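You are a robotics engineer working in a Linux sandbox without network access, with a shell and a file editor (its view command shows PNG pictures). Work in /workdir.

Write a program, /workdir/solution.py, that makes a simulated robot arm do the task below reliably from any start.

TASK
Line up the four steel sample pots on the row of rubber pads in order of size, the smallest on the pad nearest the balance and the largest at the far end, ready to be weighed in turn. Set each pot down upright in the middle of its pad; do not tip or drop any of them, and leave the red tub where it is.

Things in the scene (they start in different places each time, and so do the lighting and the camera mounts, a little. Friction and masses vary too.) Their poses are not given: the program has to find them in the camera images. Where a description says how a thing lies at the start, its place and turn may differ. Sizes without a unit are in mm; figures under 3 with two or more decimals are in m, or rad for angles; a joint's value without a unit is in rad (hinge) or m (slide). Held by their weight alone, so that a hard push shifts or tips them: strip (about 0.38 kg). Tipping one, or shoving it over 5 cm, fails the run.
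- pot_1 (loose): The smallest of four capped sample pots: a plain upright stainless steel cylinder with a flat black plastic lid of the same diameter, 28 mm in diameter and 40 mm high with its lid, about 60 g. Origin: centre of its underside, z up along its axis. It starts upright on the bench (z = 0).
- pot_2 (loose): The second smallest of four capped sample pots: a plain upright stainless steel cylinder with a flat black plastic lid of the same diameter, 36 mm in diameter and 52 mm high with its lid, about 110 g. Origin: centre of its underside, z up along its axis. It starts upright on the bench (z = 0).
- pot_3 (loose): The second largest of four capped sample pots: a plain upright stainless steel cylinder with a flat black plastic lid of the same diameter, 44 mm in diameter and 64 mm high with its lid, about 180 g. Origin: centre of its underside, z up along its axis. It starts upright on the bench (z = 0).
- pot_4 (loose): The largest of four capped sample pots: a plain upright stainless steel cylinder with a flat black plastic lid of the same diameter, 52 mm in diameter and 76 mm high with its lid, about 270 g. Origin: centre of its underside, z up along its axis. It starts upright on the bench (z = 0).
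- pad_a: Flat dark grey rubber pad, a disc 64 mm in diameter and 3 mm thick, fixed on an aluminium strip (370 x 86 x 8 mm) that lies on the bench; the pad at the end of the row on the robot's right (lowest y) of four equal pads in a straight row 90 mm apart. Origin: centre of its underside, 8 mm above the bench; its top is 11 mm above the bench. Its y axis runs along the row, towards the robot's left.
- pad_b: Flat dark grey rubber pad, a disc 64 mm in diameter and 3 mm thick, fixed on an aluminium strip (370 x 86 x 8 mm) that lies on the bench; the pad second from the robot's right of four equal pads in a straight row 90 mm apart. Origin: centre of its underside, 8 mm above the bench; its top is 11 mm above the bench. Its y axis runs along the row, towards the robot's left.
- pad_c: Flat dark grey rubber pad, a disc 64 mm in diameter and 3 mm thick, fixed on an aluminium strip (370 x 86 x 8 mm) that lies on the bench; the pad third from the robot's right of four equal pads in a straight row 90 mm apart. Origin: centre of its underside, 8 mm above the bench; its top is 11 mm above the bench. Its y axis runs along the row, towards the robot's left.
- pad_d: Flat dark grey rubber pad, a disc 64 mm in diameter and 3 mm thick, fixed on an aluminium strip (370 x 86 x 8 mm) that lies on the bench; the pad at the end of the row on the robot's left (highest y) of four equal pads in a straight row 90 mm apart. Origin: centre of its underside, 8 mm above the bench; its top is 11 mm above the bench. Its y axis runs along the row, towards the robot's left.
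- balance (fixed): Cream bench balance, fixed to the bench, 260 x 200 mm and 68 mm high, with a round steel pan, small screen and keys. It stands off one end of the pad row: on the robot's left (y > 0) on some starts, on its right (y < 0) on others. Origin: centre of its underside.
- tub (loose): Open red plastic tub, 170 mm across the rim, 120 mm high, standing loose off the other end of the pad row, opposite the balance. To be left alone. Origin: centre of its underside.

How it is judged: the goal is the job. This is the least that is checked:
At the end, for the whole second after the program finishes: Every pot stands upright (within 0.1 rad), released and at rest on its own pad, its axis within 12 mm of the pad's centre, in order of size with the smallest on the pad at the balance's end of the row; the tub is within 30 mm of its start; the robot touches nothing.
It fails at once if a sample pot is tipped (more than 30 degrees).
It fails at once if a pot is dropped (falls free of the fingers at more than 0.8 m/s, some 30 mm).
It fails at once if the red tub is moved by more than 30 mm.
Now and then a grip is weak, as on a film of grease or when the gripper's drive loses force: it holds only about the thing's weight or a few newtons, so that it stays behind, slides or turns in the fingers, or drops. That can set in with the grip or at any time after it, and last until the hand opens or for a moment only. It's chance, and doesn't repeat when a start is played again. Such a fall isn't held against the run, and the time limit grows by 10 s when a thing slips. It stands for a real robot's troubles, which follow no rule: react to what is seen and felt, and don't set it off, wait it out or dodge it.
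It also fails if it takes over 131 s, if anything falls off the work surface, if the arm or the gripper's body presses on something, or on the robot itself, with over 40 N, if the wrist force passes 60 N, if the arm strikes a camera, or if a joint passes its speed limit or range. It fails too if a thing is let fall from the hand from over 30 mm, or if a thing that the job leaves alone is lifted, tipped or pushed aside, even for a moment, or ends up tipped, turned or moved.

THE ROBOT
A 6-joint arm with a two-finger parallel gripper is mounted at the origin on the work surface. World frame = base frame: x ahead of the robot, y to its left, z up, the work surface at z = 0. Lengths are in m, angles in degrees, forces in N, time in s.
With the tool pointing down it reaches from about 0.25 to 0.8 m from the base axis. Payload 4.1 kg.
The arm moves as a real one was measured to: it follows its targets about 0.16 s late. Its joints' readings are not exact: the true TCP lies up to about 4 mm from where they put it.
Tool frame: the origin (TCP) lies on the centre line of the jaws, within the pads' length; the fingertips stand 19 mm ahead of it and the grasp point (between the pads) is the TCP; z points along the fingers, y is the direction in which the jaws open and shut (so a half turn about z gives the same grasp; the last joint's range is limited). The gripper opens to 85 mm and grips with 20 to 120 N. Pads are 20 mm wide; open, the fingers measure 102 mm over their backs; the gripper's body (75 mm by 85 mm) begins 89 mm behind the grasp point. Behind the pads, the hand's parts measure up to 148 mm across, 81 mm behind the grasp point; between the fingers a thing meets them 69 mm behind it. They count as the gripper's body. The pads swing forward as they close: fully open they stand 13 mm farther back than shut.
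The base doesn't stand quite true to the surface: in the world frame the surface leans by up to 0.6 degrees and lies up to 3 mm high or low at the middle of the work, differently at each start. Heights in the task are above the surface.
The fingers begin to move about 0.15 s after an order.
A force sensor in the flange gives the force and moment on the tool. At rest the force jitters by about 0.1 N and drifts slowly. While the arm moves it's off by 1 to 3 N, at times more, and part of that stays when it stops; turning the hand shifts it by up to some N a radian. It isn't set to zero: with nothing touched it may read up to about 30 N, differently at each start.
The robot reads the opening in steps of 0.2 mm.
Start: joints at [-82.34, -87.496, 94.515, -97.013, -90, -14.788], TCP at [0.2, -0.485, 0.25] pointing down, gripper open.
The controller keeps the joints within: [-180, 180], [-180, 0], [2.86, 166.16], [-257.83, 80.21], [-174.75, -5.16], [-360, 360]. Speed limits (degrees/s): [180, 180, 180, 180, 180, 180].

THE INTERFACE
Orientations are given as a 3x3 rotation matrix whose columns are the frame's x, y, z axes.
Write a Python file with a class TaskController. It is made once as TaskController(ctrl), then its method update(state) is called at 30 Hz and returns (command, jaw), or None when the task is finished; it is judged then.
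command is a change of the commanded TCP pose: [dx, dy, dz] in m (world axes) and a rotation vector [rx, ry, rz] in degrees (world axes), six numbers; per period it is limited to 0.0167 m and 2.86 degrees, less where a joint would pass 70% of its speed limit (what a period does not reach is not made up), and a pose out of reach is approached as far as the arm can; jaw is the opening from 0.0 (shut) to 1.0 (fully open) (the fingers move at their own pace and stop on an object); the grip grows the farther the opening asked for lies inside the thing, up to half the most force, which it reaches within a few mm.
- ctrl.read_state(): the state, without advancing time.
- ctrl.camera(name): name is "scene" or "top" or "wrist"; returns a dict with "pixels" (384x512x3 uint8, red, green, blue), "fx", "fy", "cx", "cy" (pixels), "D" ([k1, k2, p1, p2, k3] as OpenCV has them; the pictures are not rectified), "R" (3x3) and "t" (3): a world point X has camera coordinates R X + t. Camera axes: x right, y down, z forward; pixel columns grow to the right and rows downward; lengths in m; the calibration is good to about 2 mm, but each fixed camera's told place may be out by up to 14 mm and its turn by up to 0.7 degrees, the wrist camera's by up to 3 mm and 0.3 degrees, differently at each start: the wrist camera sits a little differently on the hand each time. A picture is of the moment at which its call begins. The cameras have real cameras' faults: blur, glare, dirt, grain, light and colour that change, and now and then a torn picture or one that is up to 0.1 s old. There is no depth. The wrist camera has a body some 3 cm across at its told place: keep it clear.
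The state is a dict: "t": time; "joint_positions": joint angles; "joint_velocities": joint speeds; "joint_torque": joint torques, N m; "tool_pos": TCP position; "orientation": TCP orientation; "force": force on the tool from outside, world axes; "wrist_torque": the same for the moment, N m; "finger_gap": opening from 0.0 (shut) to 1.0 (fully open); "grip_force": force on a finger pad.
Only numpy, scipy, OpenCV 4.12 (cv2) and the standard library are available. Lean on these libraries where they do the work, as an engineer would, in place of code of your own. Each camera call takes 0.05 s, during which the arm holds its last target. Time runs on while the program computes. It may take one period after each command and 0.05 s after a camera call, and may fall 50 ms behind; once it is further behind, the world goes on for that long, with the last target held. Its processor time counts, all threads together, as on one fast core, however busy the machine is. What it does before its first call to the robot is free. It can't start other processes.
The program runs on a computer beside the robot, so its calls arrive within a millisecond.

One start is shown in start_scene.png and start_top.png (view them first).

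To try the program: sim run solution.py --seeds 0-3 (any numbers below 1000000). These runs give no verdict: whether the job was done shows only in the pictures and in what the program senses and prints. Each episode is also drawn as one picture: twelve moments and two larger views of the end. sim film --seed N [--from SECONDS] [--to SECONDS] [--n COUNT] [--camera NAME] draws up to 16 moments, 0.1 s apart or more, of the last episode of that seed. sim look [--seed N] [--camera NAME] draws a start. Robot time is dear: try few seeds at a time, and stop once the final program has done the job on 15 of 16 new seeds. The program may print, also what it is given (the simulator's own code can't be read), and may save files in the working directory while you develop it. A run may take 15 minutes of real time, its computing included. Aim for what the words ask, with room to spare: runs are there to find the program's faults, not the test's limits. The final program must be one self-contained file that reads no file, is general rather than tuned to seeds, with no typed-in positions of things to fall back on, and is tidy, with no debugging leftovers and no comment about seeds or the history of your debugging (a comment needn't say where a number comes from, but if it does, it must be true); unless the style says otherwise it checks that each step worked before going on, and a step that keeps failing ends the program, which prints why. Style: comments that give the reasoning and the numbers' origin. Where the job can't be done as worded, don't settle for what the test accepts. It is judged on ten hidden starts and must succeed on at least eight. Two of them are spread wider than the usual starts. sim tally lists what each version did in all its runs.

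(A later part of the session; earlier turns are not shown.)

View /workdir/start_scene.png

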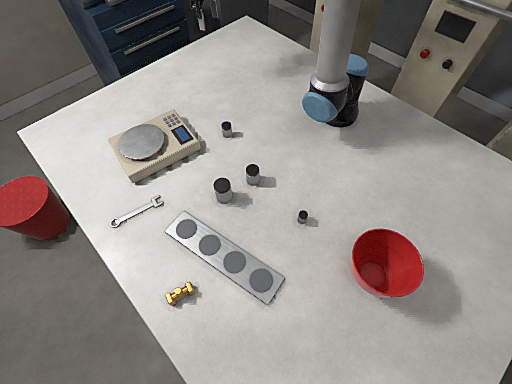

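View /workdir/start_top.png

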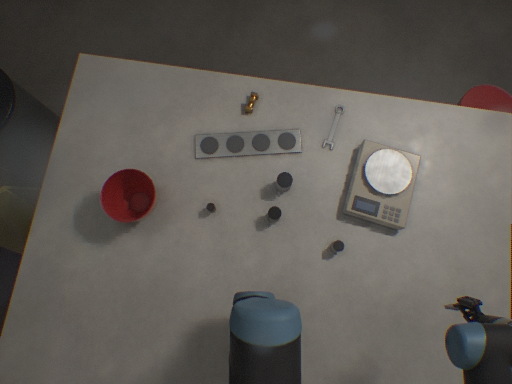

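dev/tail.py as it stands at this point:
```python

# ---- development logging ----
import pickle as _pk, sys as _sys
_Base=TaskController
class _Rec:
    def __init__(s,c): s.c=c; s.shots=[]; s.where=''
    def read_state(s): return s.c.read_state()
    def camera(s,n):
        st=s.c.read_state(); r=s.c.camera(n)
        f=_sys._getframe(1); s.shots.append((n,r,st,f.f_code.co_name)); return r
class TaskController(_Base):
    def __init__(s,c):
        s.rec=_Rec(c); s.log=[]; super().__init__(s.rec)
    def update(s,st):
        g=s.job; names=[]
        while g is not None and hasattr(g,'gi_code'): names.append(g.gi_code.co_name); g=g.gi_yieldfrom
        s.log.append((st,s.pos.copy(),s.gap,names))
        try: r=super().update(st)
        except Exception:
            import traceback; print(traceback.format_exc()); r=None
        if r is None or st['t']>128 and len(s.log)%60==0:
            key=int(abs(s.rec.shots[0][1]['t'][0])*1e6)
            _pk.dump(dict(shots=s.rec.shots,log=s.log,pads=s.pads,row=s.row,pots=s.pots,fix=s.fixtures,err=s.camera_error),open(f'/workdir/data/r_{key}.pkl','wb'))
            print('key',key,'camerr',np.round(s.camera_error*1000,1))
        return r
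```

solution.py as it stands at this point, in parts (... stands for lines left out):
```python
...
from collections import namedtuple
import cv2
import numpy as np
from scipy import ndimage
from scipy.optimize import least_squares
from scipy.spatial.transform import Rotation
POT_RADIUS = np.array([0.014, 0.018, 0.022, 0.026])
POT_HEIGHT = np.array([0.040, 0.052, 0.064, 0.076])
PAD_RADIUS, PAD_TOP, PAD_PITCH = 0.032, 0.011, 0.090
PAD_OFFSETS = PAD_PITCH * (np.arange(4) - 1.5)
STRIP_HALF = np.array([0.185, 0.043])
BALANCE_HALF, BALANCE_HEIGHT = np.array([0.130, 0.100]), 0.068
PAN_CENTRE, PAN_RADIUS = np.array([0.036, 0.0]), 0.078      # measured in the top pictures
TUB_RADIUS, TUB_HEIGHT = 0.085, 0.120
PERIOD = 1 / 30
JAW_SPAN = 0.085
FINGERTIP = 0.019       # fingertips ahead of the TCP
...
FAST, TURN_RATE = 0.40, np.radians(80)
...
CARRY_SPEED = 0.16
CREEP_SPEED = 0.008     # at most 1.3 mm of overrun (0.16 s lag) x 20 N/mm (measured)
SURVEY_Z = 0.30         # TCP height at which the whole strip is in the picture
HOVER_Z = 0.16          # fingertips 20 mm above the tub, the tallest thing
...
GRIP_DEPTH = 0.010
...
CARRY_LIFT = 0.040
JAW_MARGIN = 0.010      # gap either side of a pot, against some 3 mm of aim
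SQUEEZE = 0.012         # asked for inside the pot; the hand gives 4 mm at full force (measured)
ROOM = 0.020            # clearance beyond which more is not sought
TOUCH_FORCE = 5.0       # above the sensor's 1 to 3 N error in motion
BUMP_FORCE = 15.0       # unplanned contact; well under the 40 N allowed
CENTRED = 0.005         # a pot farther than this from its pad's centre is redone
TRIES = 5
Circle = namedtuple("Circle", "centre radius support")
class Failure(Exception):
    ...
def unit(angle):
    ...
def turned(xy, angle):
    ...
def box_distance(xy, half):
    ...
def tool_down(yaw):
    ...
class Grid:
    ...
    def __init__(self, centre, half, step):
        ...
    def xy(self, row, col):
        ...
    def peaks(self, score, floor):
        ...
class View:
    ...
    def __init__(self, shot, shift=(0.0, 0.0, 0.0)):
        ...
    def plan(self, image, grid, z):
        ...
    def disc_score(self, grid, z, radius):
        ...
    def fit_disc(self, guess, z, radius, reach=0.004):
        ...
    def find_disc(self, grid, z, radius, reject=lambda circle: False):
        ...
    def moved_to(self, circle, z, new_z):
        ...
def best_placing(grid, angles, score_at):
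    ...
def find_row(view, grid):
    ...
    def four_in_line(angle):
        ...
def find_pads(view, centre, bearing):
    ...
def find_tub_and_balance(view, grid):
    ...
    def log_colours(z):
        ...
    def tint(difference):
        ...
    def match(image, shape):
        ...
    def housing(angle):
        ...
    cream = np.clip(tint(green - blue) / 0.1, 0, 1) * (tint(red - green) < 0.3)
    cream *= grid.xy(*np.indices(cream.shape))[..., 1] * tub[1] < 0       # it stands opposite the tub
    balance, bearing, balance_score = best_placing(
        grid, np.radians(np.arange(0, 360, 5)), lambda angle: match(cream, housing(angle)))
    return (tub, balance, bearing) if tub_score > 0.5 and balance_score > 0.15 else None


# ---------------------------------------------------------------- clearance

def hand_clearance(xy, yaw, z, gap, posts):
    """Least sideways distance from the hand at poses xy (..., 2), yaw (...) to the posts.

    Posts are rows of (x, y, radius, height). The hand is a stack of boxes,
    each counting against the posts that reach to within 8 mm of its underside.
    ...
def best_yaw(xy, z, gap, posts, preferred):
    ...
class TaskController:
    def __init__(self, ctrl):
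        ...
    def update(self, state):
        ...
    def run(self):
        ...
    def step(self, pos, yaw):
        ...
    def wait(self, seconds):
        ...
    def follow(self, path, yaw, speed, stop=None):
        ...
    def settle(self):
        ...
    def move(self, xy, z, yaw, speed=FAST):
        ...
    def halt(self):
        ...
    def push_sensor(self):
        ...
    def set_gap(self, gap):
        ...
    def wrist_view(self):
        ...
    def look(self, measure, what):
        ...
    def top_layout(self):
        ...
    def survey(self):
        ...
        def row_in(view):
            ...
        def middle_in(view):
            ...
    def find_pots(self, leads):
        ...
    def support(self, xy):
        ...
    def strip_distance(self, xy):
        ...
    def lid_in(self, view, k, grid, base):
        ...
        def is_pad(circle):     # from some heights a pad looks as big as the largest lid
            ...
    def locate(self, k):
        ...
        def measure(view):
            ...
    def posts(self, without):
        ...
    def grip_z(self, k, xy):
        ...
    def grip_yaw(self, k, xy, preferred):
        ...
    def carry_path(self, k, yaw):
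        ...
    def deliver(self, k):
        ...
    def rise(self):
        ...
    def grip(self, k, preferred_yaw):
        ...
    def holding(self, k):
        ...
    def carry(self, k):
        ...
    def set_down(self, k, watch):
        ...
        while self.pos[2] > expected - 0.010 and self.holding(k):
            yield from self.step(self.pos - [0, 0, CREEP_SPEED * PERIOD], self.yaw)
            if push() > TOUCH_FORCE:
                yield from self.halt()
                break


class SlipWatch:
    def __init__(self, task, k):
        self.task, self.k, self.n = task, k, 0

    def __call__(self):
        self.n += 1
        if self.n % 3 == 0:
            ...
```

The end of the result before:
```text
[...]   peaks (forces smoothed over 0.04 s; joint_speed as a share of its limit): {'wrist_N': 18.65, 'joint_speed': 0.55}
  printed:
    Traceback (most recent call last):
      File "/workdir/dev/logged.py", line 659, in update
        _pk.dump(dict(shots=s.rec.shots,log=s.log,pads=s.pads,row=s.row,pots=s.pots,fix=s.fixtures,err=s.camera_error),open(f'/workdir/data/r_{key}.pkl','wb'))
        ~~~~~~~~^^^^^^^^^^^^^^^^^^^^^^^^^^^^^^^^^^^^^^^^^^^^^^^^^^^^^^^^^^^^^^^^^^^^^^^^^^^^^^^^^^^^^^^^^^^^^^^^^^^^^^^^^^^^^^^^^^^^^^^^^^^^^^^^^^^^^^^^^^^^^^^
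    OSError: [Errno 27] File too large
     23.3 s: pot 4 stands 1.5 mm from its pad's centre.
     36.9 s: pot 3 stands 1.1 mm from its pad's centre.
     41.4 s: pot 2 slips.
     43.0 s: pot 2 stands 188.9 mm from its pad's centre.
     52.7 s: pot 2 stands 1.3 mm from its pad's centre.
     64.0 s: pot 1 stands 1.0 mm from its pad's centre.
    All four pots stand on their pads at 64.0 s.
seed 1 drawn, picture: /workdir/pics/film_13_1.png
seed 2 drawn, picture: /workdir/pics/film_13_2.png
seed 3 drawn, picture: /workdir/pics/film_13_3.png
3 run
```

```bash
cd /workdir; rm data/r_*.pkl; python3 - <<'E'
s=open('dev/tail.py').read()
s=s.replace("_pk.dump(dict(shots=s.rec.shots,","_pk.dump(dict(shots=[(n,{**c,'pixels':cv2.imencode('.jpg',c['pixels'],[1,96])[1]},a,b) for n,c,a,b in s.rec.shots],")
open('dev/tail.py','w').write(s)
import pickle,numpy as np,cv2
np.set_printoptions(precision=4,suppress=True,linewidth=200)
d=pickle.load(open('data/run2.pkl','rb'))
for st,p,g,n in d['log']:
    if 21<st['t']<23 or 17<st['t']<18: print(round(st['t'],2),st['tool_pos'],round(p[2],4),round(st['finger_gap']*85,1),round(st['grip_force'],1),st['force'],n[2:])
im=[s for s in d['shots'] if s[3]=='__call__']
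print(len(im))
im=[im[int(i)][1]['pixels'][...,::-1] for i in np.linspace(0,len(im)-1,16)]
cv2.imwrite('m.png',np.vstack([np.hstack(im[i:i+4]) for i in (0,4,8,12)]))
E
```

View /workdir/m.png

View /workdir/pics/film_13_2.png

```text
17.02 [ 0.4913 -0.1015  0.1059] 0.106 48.0 62.2 [ -0.6599  -3.6982 -14.8396] ['carry', 'follow', 'step']
17.05 [ 0.4945 -0.1012  0.1058] 0.106 48.0 62.2 [ -1.7949  -3.7493 -14.5204] ['carry', 'follow', 'step']
17.13 [ 0.5038 -0.0996  0.1059] 0.106 48.0 62.2 [ -0.4744  -3.5503 -15.2767] ['carry', 'follow', 'step']
17.17 [ 0.5068 -0.099   0.1059] 0.106 48.0 62.2 [ -2.4152  -4.1184 -14.5909] ['carry', 'follow', 'step']
17.2 [ 0.51   -0.0981  0.1058] 0.106 48.0 62.2 [ -2.207   -4.0384 -15.1079] ['carry', 'follow', 'step']
17.28 [ 0.5189 -0.0951  0.1059] 0.106 48.0 62.2 [  0.048   -3.2788 -14.2165] ['carry', 'follow', 'step']
17.32 [ 0.5218 -0.094   0.1058] 0.106 48.0 62.2 [ -1.2172  -3.3836 -14.0939] ['carry', 'follow', 'step']
17.35 [ 0.5248 -0.0927  0.1058] 0.106 48.0 62.2 [ -1.8909  -3.0865 -14.7634] ['carry', 'follow', 'step']
17.43 [ 0.5332 -0.0885  0.1058] 0.106 48.0 62.2 [ -0.2241  -3.405  -15.3149] ['carry', 'follow', 'step']
17.47 [ 0.536  -0.0869  0.1058] 0.106 48.0 62.2 [ -1.4354  -4.2967 -15.7183] ['carry', 'follow', 'step']
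17.5 [ 0.5388 -0.0852  0.1058] 0.106 48.0 62.2 [ -1.2425  -4.644  -15.2444] ['carry', 'follow', 'step']
17.58 [ 0.5466 -0.08    0.1058] 0.106 48.0 62.2 [  0.3431  -3.5589 -14.332 ] ['carry', 'follow', 'step']
17.62 [ 0.5491 -0.0781  0.1058] 0.106 48.0 62.2 [ -0.7811  -4.4843 -13.958 ] ['carry', 'follow', 'step']
17.65 [ 0.5517 -0.0761  0.1058] 0.106 48.0 62.2 [ -1.4772  -4.63   -14.3725] ['carry', 'follow', 'step']
17.73 [ 0.5589 -0.0701  0.1058] 0.106 48.0 62.2 [ -0.5892  -3.4329 -15.1239] ['carry', 'follow', 'step']
17.77 [ 0.5612 -0.0679  0.1058] 0.106 48.0 62.2 [ -1.6442  -4.3357 -15.4278] ['carry', 'follow', 'step']
17.8 [ 0.5636 -0.0657  0.1057] 0.106 48.0 62.2 [ -1.7847  -4.9209 -14.4162] ['carry', 'follow', 'step']
17.88 [ 0.5701 -0.0589  0.1058] 0.106 48.0 62.2 [ -0.3127  -3.0799 -14.9234] ['carry', 'follow', 'step']
17.92 [ 0.5723 -0.0565  0.1058] 0.106 48.0 62.2 [ -1.1428  -4.7941 -14.5515] ['carry', 'follow', 'step']
17.95 [ 0.5744 -0.0541  0.1057] 0.106 48.0 62.2 [ -1.6877  -4.6661 -14.712 ] ['carry', 'follow', 'step']
21.03 [0.651  0.221  0.1015] 0.093 48.0 62.3 [ -0.5645  -2.9395 -13.8689] ['carry', 'set_down', 'move', 'follow', 'step']
21.07 [0.6509 0.2211 0.0997] 0.0909 48.0 62.3 [ -0.9393  -2.9634 -13.9422] ['carry', 'set_down', 'move', 'follow', 'step']
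21.1 [0.6509 0.2211 0.0977] 0.0892 48.0 62.3 [ -0.4292  -3.0285 -14.1226] ['carry', 'set_down', 'move', 'follow', 'step']
21.13 [0.6509 0.2211 0.0957] 0.088 48.0 62.3 [ -1.1112  -3.8743 -14.2592] ['carry', 'set_down', 'move', 'follow', 'step']
21.17 [0.6509 0.2211 0.0937] 0.0873 48.0 62.3 [ -1.1795  -3.7101 -14.1176] ['carry', 'set_down', 'move', 'follow', 'step']
21.2 [0.6508 0.2211 0.0919] 0.0871 48.0 62.3 [ -1.6141  -3.6317 -14.5583] ['carry', 'set_down', 'move', 'follow', 'step']
21.23 [0.6508 0.2211 0.0905] 0.087 48.0 62.3 [ -1.3577  -2.9212 -14.7864] ['carry', 'set_down', 'move', 'follow', 'step']
21.27 [0.6508 0.2211 0.0892] 0.087 48.0 62.3 [ -1.1067  -3.3321 -14.8493] ['carry', 'set_down', 'move', 'settle', 'wait', 'step']
21.3 [0.6508 0.2211 0.0883] 0.087 48.0 62.3 [ -1.0027  -3.0571 -15.0091] ['carry', 'set_down', 'move', 'settle', 'wait', 'step']
21.33 [0.6508 0.2211 0.0877] 0.087 48.0 62.3 [ -0.8975  -3.2795 -14.284 ] ['carry', 'set_down', 'move', 'settle', 'wait', 'step']
21.37 [0.6508 0.2211 0.0873] 0.087 48.0 62.3 [ -0.8818  -3.4891 -14.727 ] ['carry', 'set_down', 'move', 'settle', 'wait', 'step']
21.4 [0.6508 0.2211 0.0871] 0.087 48.0 62.3 [ -0.634   -3.6151 -14.6845] ['carry', 'set_down', 'move', 'settle', 'wait', 'step']
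21.43 [0.6508 0.2211 0.0869] 0.087 48.0 62.3 [ -0.5696  -3.4993 -14.598 ] ['carry', 'set_down', 'move', 'settle', 'wait', 'step']
21.47 [0.6508 0.2211 0.0868] 0.087 48.0 62.3 [ -0.8115  -3.5578 -14.5349] ['carry', 'set_down', 'move', 'settle', 'wait', 'step']
21.5 [0.6508 0.2211 0.0868] 0.0867 48.0 62.3 [ -0.5228  -3.4414 -14.3645] ['carry', 'set_down', 'step']
21.53 [0.6508 0.2211 0.0867] 0.0865 48.0 62.3 [ -0.6106  -3.4886 -14.2533] ['carry', 'set_down', 'step']
21.57 [0.6508 0.2211 0.0866] 0.0862 48.0 62.3 [ -0.634   -3.6314 -14.3451] ['carry', 'set_down', 'step']
21.6 [0.6508 0.2211 0.0865] 0.0859 48.0 62.3 [ -0.9195  -3.6392 -14.0728] ['carry', 'set_down', 'step']
21.63 [0.6508 0.2211 0.0863] 0.0857 48.0 62.3 [ -0.7519  -3.6772 -14.2377] ['carry', 'set_down', 'step']
21.67 [0.6509 0.2211 0.0861] 0.0854 48.0 62.3 [ -1.0098  -3.5482 -13.7229] ['carry', 'set_down', 'step']
21.7 [0.6508 0.2211 0.0859] 0.0851 48.0 62.3 [ -0.7068  -3.7627 -13.8116] ['carry', 'set_down', 'step']
21.73 [0.6508 0.2211 0.0857] 0.0849 48.0 62.3 [ -0.7222  -3.4761 -14.0547] ['carry', 'set_down', 'step']
21.77 [0.6508 0.2211 0.0854] 0.0846 48.0 62.3 [ -0.6991  -3.7698 -14.151 ] ['carry', 'set_down', 'step']
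21.8 [0.6508 0.2211 0.0852] 0.0843 48.0 62.3 [ -0.7084  -3.7895 -14.3121] ['carry', 'set_down', 'step']
21.83 [0.6508 0.2211 0.0849] 0.0841 48.0 62.3 [ -0.3662  -4.     -14.5084] ['carry', 'set_down', 'step']
21.87 [0.6508 0.2211 0.0846] 0.0838 48.0 62.3 [ -0.5342  -4.0569 -14.2886] ['carry', 'set_down', 'step']
21.9 [0.6508 0.2211 0.0844] 0.0835 48.0 62.3 [ -0.6245  -4.1311 -14.2295] ['carry', 'set_down', 'step']
21.93 [0.6508 0.2211 0.0841] 0.0833 48.0 62.3 [ -0.5543  -4.1842 -14.2556] ['carry', 'set_down', 'step']
21.97 [0.6508 0.2211 0.0838] 0.083 48.0 62.3 [ -0.8873  -4.1994 -14.0757] ['carry', 'set_down', 'step']
22.0 [0.6508 0.2211 0.0836] 0.0827 48.0 62.3 [ -0.4253  -4.1307 -14.202 ] ['carry', 'set_down', 'step']
22.03 [0.6508 0.2211 0.0833] 0.0825 48.0 62.3 [ -0.4912  -4.0649 -14.2382] ['carry', 'set_down', 'step']
22.07 [0.6508 0.2211 0.0831] 0.0822 48.0 62.3 [ -0.3051  -4.2905 -14.1488] ['carry', 'set_down', 'step']
22.1 [0.6508 0.2211 0.0828] 0.0819 48.0 62.3 [ -0.5623  -4.0102 -14.234 ] ['carry', 'set_down', 'step']
22.13 [0.6508 0.2211 0.0825] 0.0817 48.0 62.3 [ -0.5824  -3.9403 -13.9675] ['carry', 'set_down', 'step']
22.17 [0.6508 0.2211 0.0822] 0.0814 48.0 62.3 [ -0.7951  -3.8934 -14.0992] ['carry', 'set_down', 'step']
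22.2 [0.6508 0.2211 0.082 ] 0.0811 48.0 62.3 [ -0.8958  -3.5154 -14.0286] ['carry', 'set_down', 'step']
22.23 [0.6508 0.2211 0.0817] 0.0809 48.0 62.3 [ -0.5942  -3.717  -14.1561] ['carry', 'set_down', 'step']
22.27 [0.6508 0.2211 0.0815] 0.0806 48.0 62.3 [ -0.6143  -3.5987 -14.1013] ['carry', 'set_down', 'step']
22.3 [0.6508 0.2211 0.0812] 0.0803 48.0 62.3 [ -0.4728  -3.4831 -14.0367] ['carry', 'set_down', 'step']
22.33 [0.6509 0.2211 0.081 ] 0.0801 48.0 62.6 [ -1.3868  -3.3258 -10.438 ] ['carry', 'set_down', 'step']
22.37 [0.651  0.2212 0.0809] 0.0798 48.0 62.8 [-1.7815 -3.4569 -8.2721] ['carry', 'set_down', 'step']
22.4 [0.6511 0.2212 0.0809] 0.0809 48.0 63.0 [-2.4656 -3.7457 -6.0387] ['carry', 'set_down', 'halt', 'step']
22.43 [0.6511 0.2212 0.0809] 0.0809 48.0 63.0 [-2.4577 -3.9572 -6.068 ] ['set_gap', 'wait', 'step']
22.47 [0.6511 0.2212 0.0809] 0.0809 48.0 62.9 [-1.5076 -3.8745 -8.6146] ['set_gap', 'wait', 'step']
22.5 [0.6511 0.2212 0.0809] 0.0809 48.0 62.8 [-1.1412 -4.0499 -9.8713] ['set_gap', 'wait', 'step']
22.53 [0.6511 0.2212 0.0809] 0.0809 48.0 62.7 [ -0.4955  -4.0942 -10.7497] ['set_gap', 'wait', 'step']
22.57 [0.6511 0.2211 0.0809] 0.0809 49.4 37.7 [ -1.0018  -3.7804 -13.8531] ['set_gap', 'wait', 'step']
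22.6 [0.6509 0.2211 0.0807] 0.0809 53.9 0.0 [ -1.0166  -4.1244 -11.8422] ['set_gap', 'wait', 'step']
22.63 [0.6509 0.2212 0.0808] 0.0809 58.7 0.0 [ -1.0205  -3.8802 -11.3653] ['set_gap', 'wait', 'step']
22.67 [0.651  0.2212 0.0809] 0.0809 63.7 0.0 [ -0.9872  -3.8925 -11.3887] ['set_gap', 'wait', 'step']
22.7 [0.651  0.2212 0.0809] 0.0809 68.8 0.0 [ -0.9454  -4.1037 -11.1481] ['set_gap', 'wait', 'step']
22.73 [0.651  0.2212 0.0809] 0.0809 71.7 0.0 [ -1.0425  -3.838  -11.2185] ['set_gap', 'wait', 'step']
22.77 [0.651  0.2212 0.0809] 0.0809 72.0 0.0 [ -0.8779  -4.2695 -11.4498] ['set_gap', 'wait', 'step']
22.8 [0.651  0.2212 0.0809] 0.0809 72.0 0.0 [ -0.9979  -4.2909 -11.4905] ['set_gap', 'wait', 'step']
22.83 [0.651  0.2212 0.0809] 0.0809 72.0 0.0 [ -1.1583  -3.9409 -11.663 ] ['set_gap', 'wait', 'step']
22.87 [0.651  0.2212 0.0809] 0.0809 72.0 0.0 [ -0.742   -4.0691 -11.475 ] ['set_gap', 'wait', 'step']
22.9 [0.651  0.2212 0.0809] 0.0811 72.0 0.0 [ -1.0332  -4.031  -11.4645] ['rise', 'follow', 'step']
22.93 [0.651  0.2212 0.0809] 0.0819 72.0 0.0 [ -0.8769  -4.1668 -11.5855] ['rise', 'follow', 'step']
22.97 [0.651  0.2212 0.081 ] 0.0837 72.0 0.0 [ -0.9896  -4.1224 -11.7009] ['rise', 'follow', 'step']
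85
```

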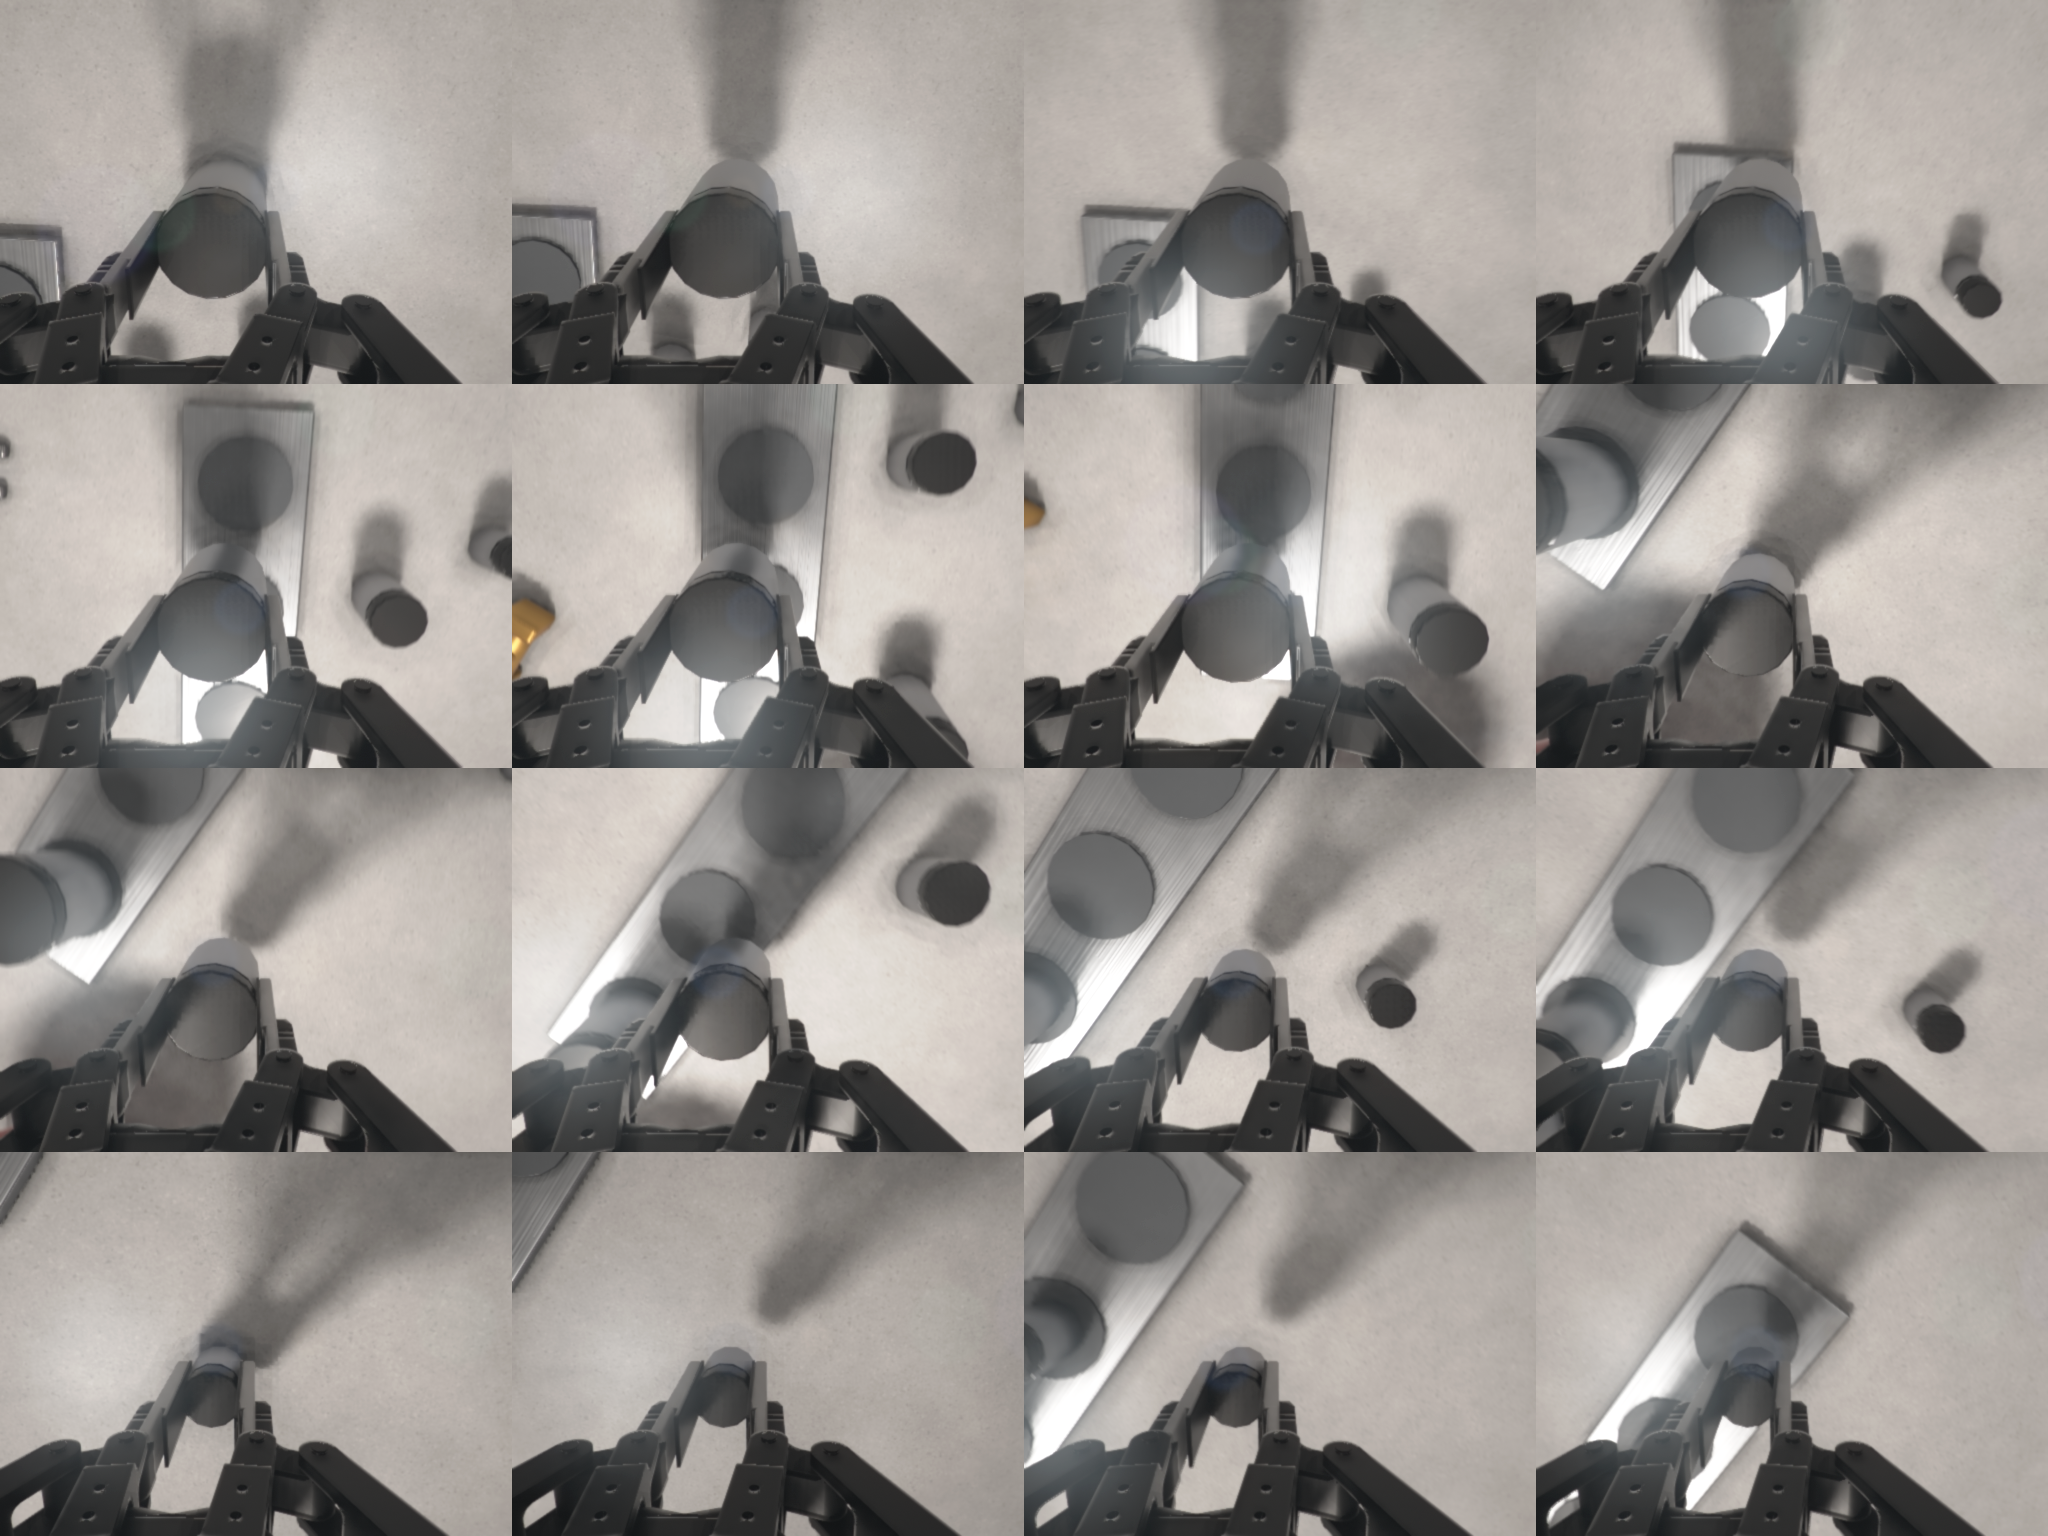

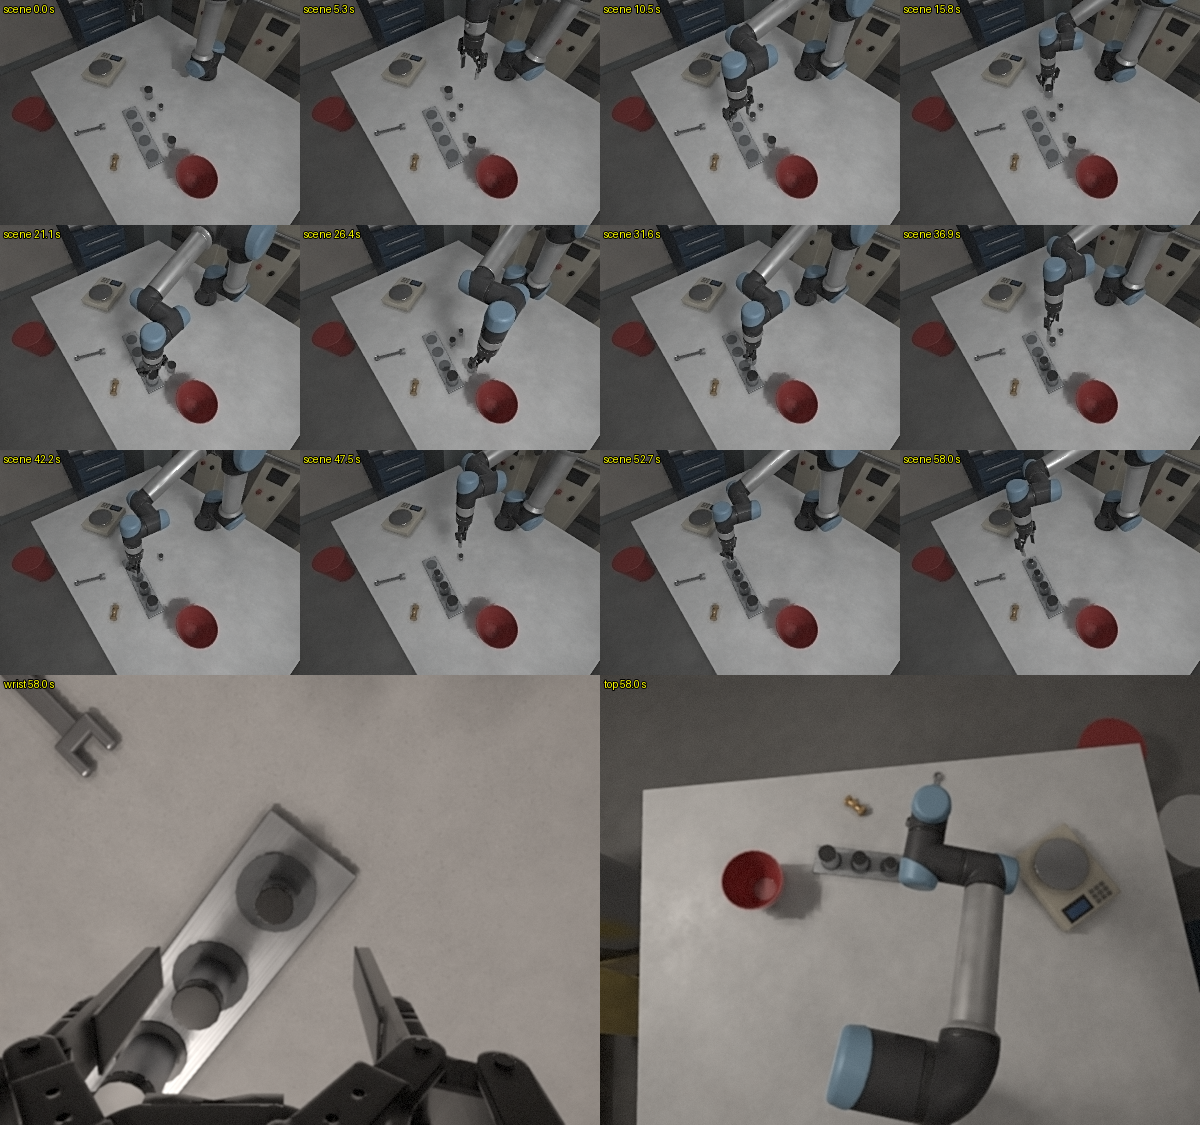

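```bash
cd /workdir; sim film --seed 1 --from 18.5 --to 20 --n 16 --camera wrist; sim film --seed 3 --from 40.2 --to 41.7 --n 16 --camera wrist
```

```text
picture: /workdir/pics/part_0_1.png
picture: /workdir/pics/part_1_3.png
```

View /workdir/pics/part_0_1.png

View /workdir/pics/part_1_3.png

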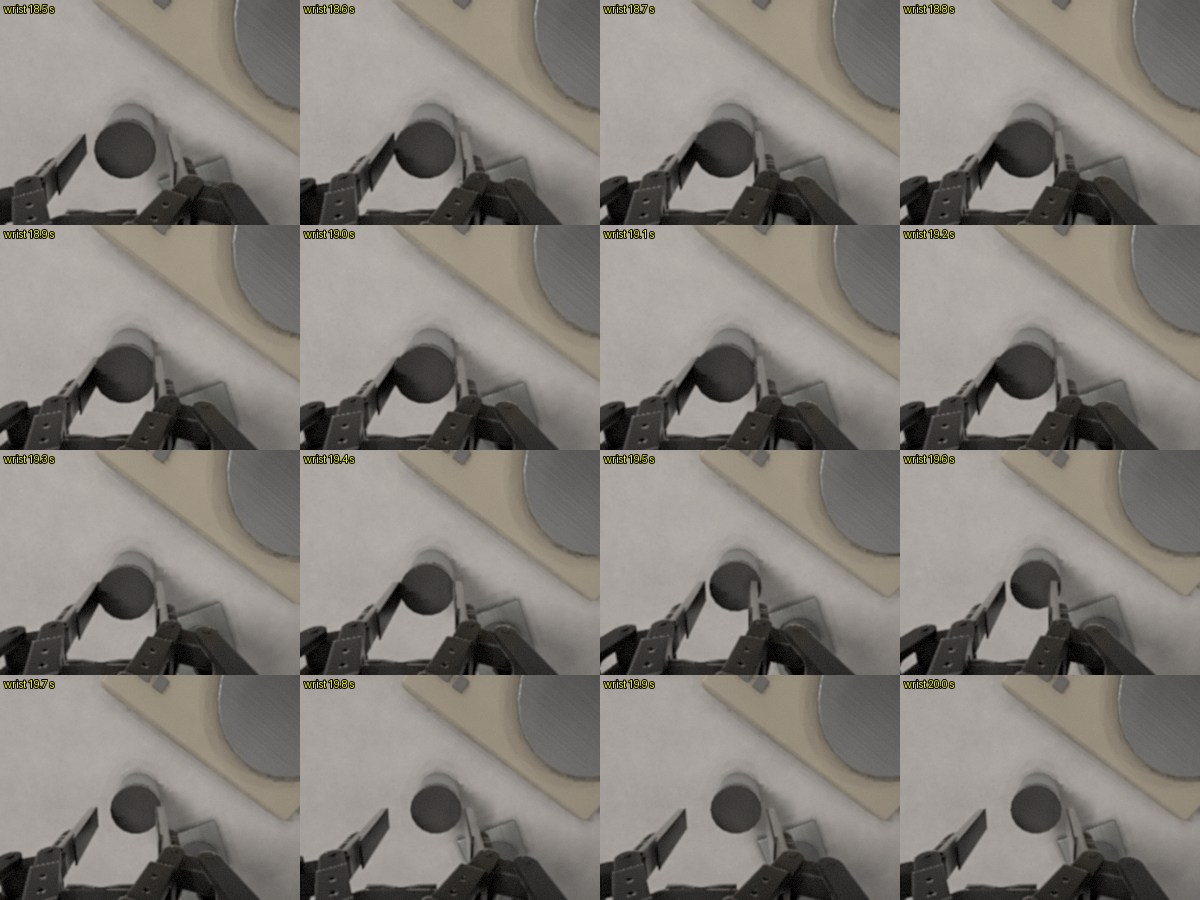

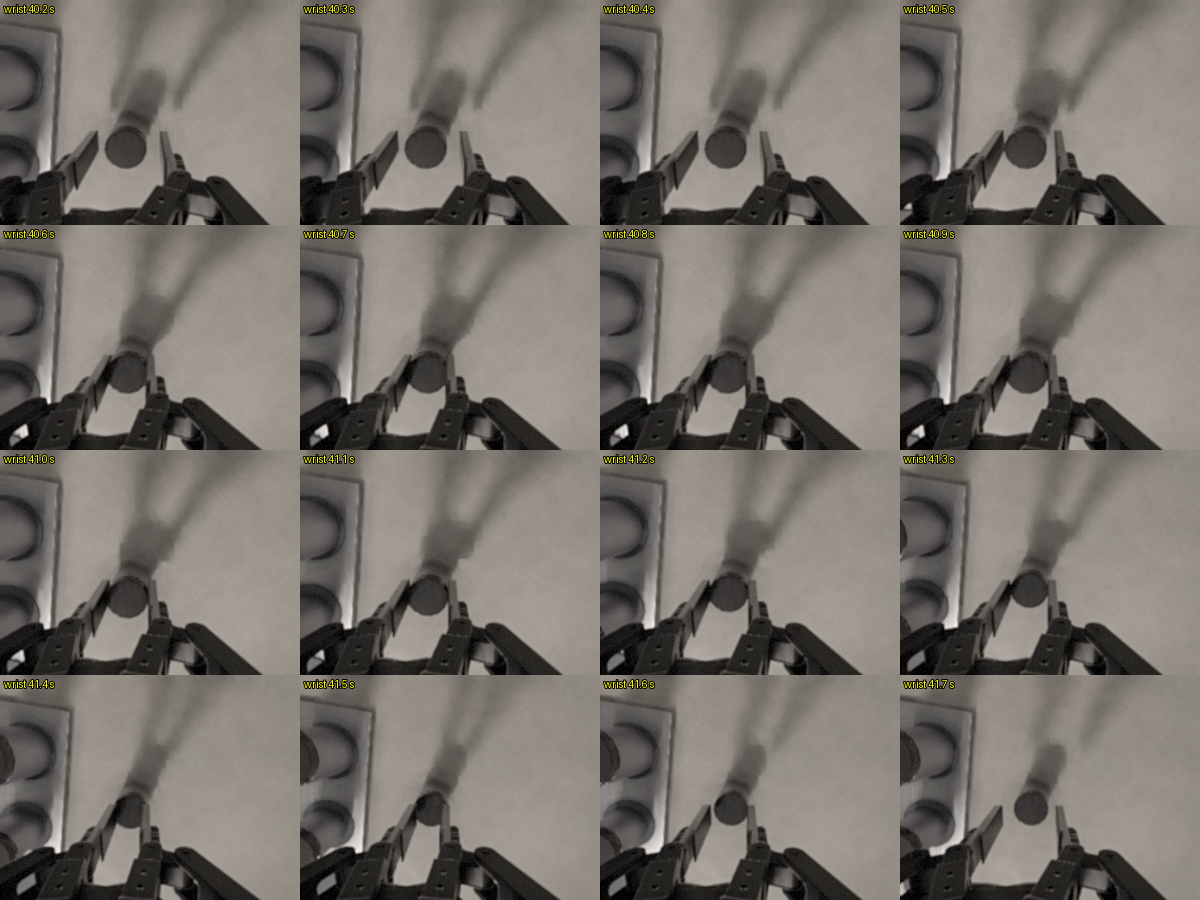

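```bash
cd /workdir; python3 - <<'E'
s=open('solution.py').read()
i=s.index("class SlipWatch")
s=s[:i].rstrip()+"\n"
s=s.replace('''# ---------------------------------------------------------------- clearance''','''class LidTracker:
    """Follows the lid of a gripped pot in the wrist pictures.

    The camera rides on the hand, so a lid that is held fast stays still in the
    picture. It looks at the lid from 72 mm aside, so one that slides down or
    swings moves up or down the picture, by about a pixel a millimetre.
    """

    RANGE = 16      # pixels searched either way

    def __init__(self, view, lid_centre, radius):
        # The lid's front and back rims: the fingers hide its sides.
        rim = lid_centre + radius * np.column_stack([unit(np.linspace(0, 2 * np.pi, 24)), np.zeros(24)])
        pixels = cv2.projectPoints(rim, cv2.Rodrigues(view.R)[0], view.t, view.K, view.D)[0]
        left, top, width, height = cv2.boundingRect(pixels.astype(np.float32))
        self.window = np.s_[top - 10 - self.RANGE:top + height + 6 + self.RANGE,
                            left + width // 4:left + 3 * width // 4]
        self.template = self.edges(view)[self.RANGE:-self.RANGE]

    def edges(self, view):
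        slope = cv2.Sobel(view.grey[self.window], -1, 0, 1, scale=1 / 8)
        return np.tanh(slope / 4)       # saturated, as what lies behind the lid keeps changing

    def shift(self, view):
        """Pixels by which the lid has moved since it was gripped."""
        return int(cv2.matchTemplate(self.edges(view), self.template, cv2.TM_CCORR).argmax()) - self.RANGE


# ---------------------------------------------------------------- clearance''')
open('solution.py','w').write(s)
E
cat > dev/t4.py <<'E'
import sys,pickle,time; sys.path.insert(0,'.')
from solution import *
d=pickle.load(open('data/run2.pkl','rb'))
last=-9
for n,c,st,w in d['shots']:
    if w!='__call__': continue
    v=View(c)
    if st['t']-last>1:
        k=int(round((st['finger_gap']*85+4-28)/8)); print('\npot',k+1,end=': ')
        T=LidTracker(v,st['tool_pos']+[0,0,.01],POT_RADIUS[k])
    last=st['t']; print(T.shift(v),end=' ')
E
python3 dev/t4.py
```

```text

pot 4: 0 0 0 0 0 0 0 0 0 0 0 0 0 0 0 0 0 0 0 0 0 0 0 0 0 0 0 0 0 0 0 0 0 0 0 0 
pot 3: 0 0 0 0 0 0 0 0 0 0 0 0 0 0 0 0 
pot 2: 0 0 0 0 0 0 0 0 0 0 0 0 0 0 
pot 1: 0 0 0 0 0 0 0 0 0 0 0 0 0 0 0 0 0 0 0
```

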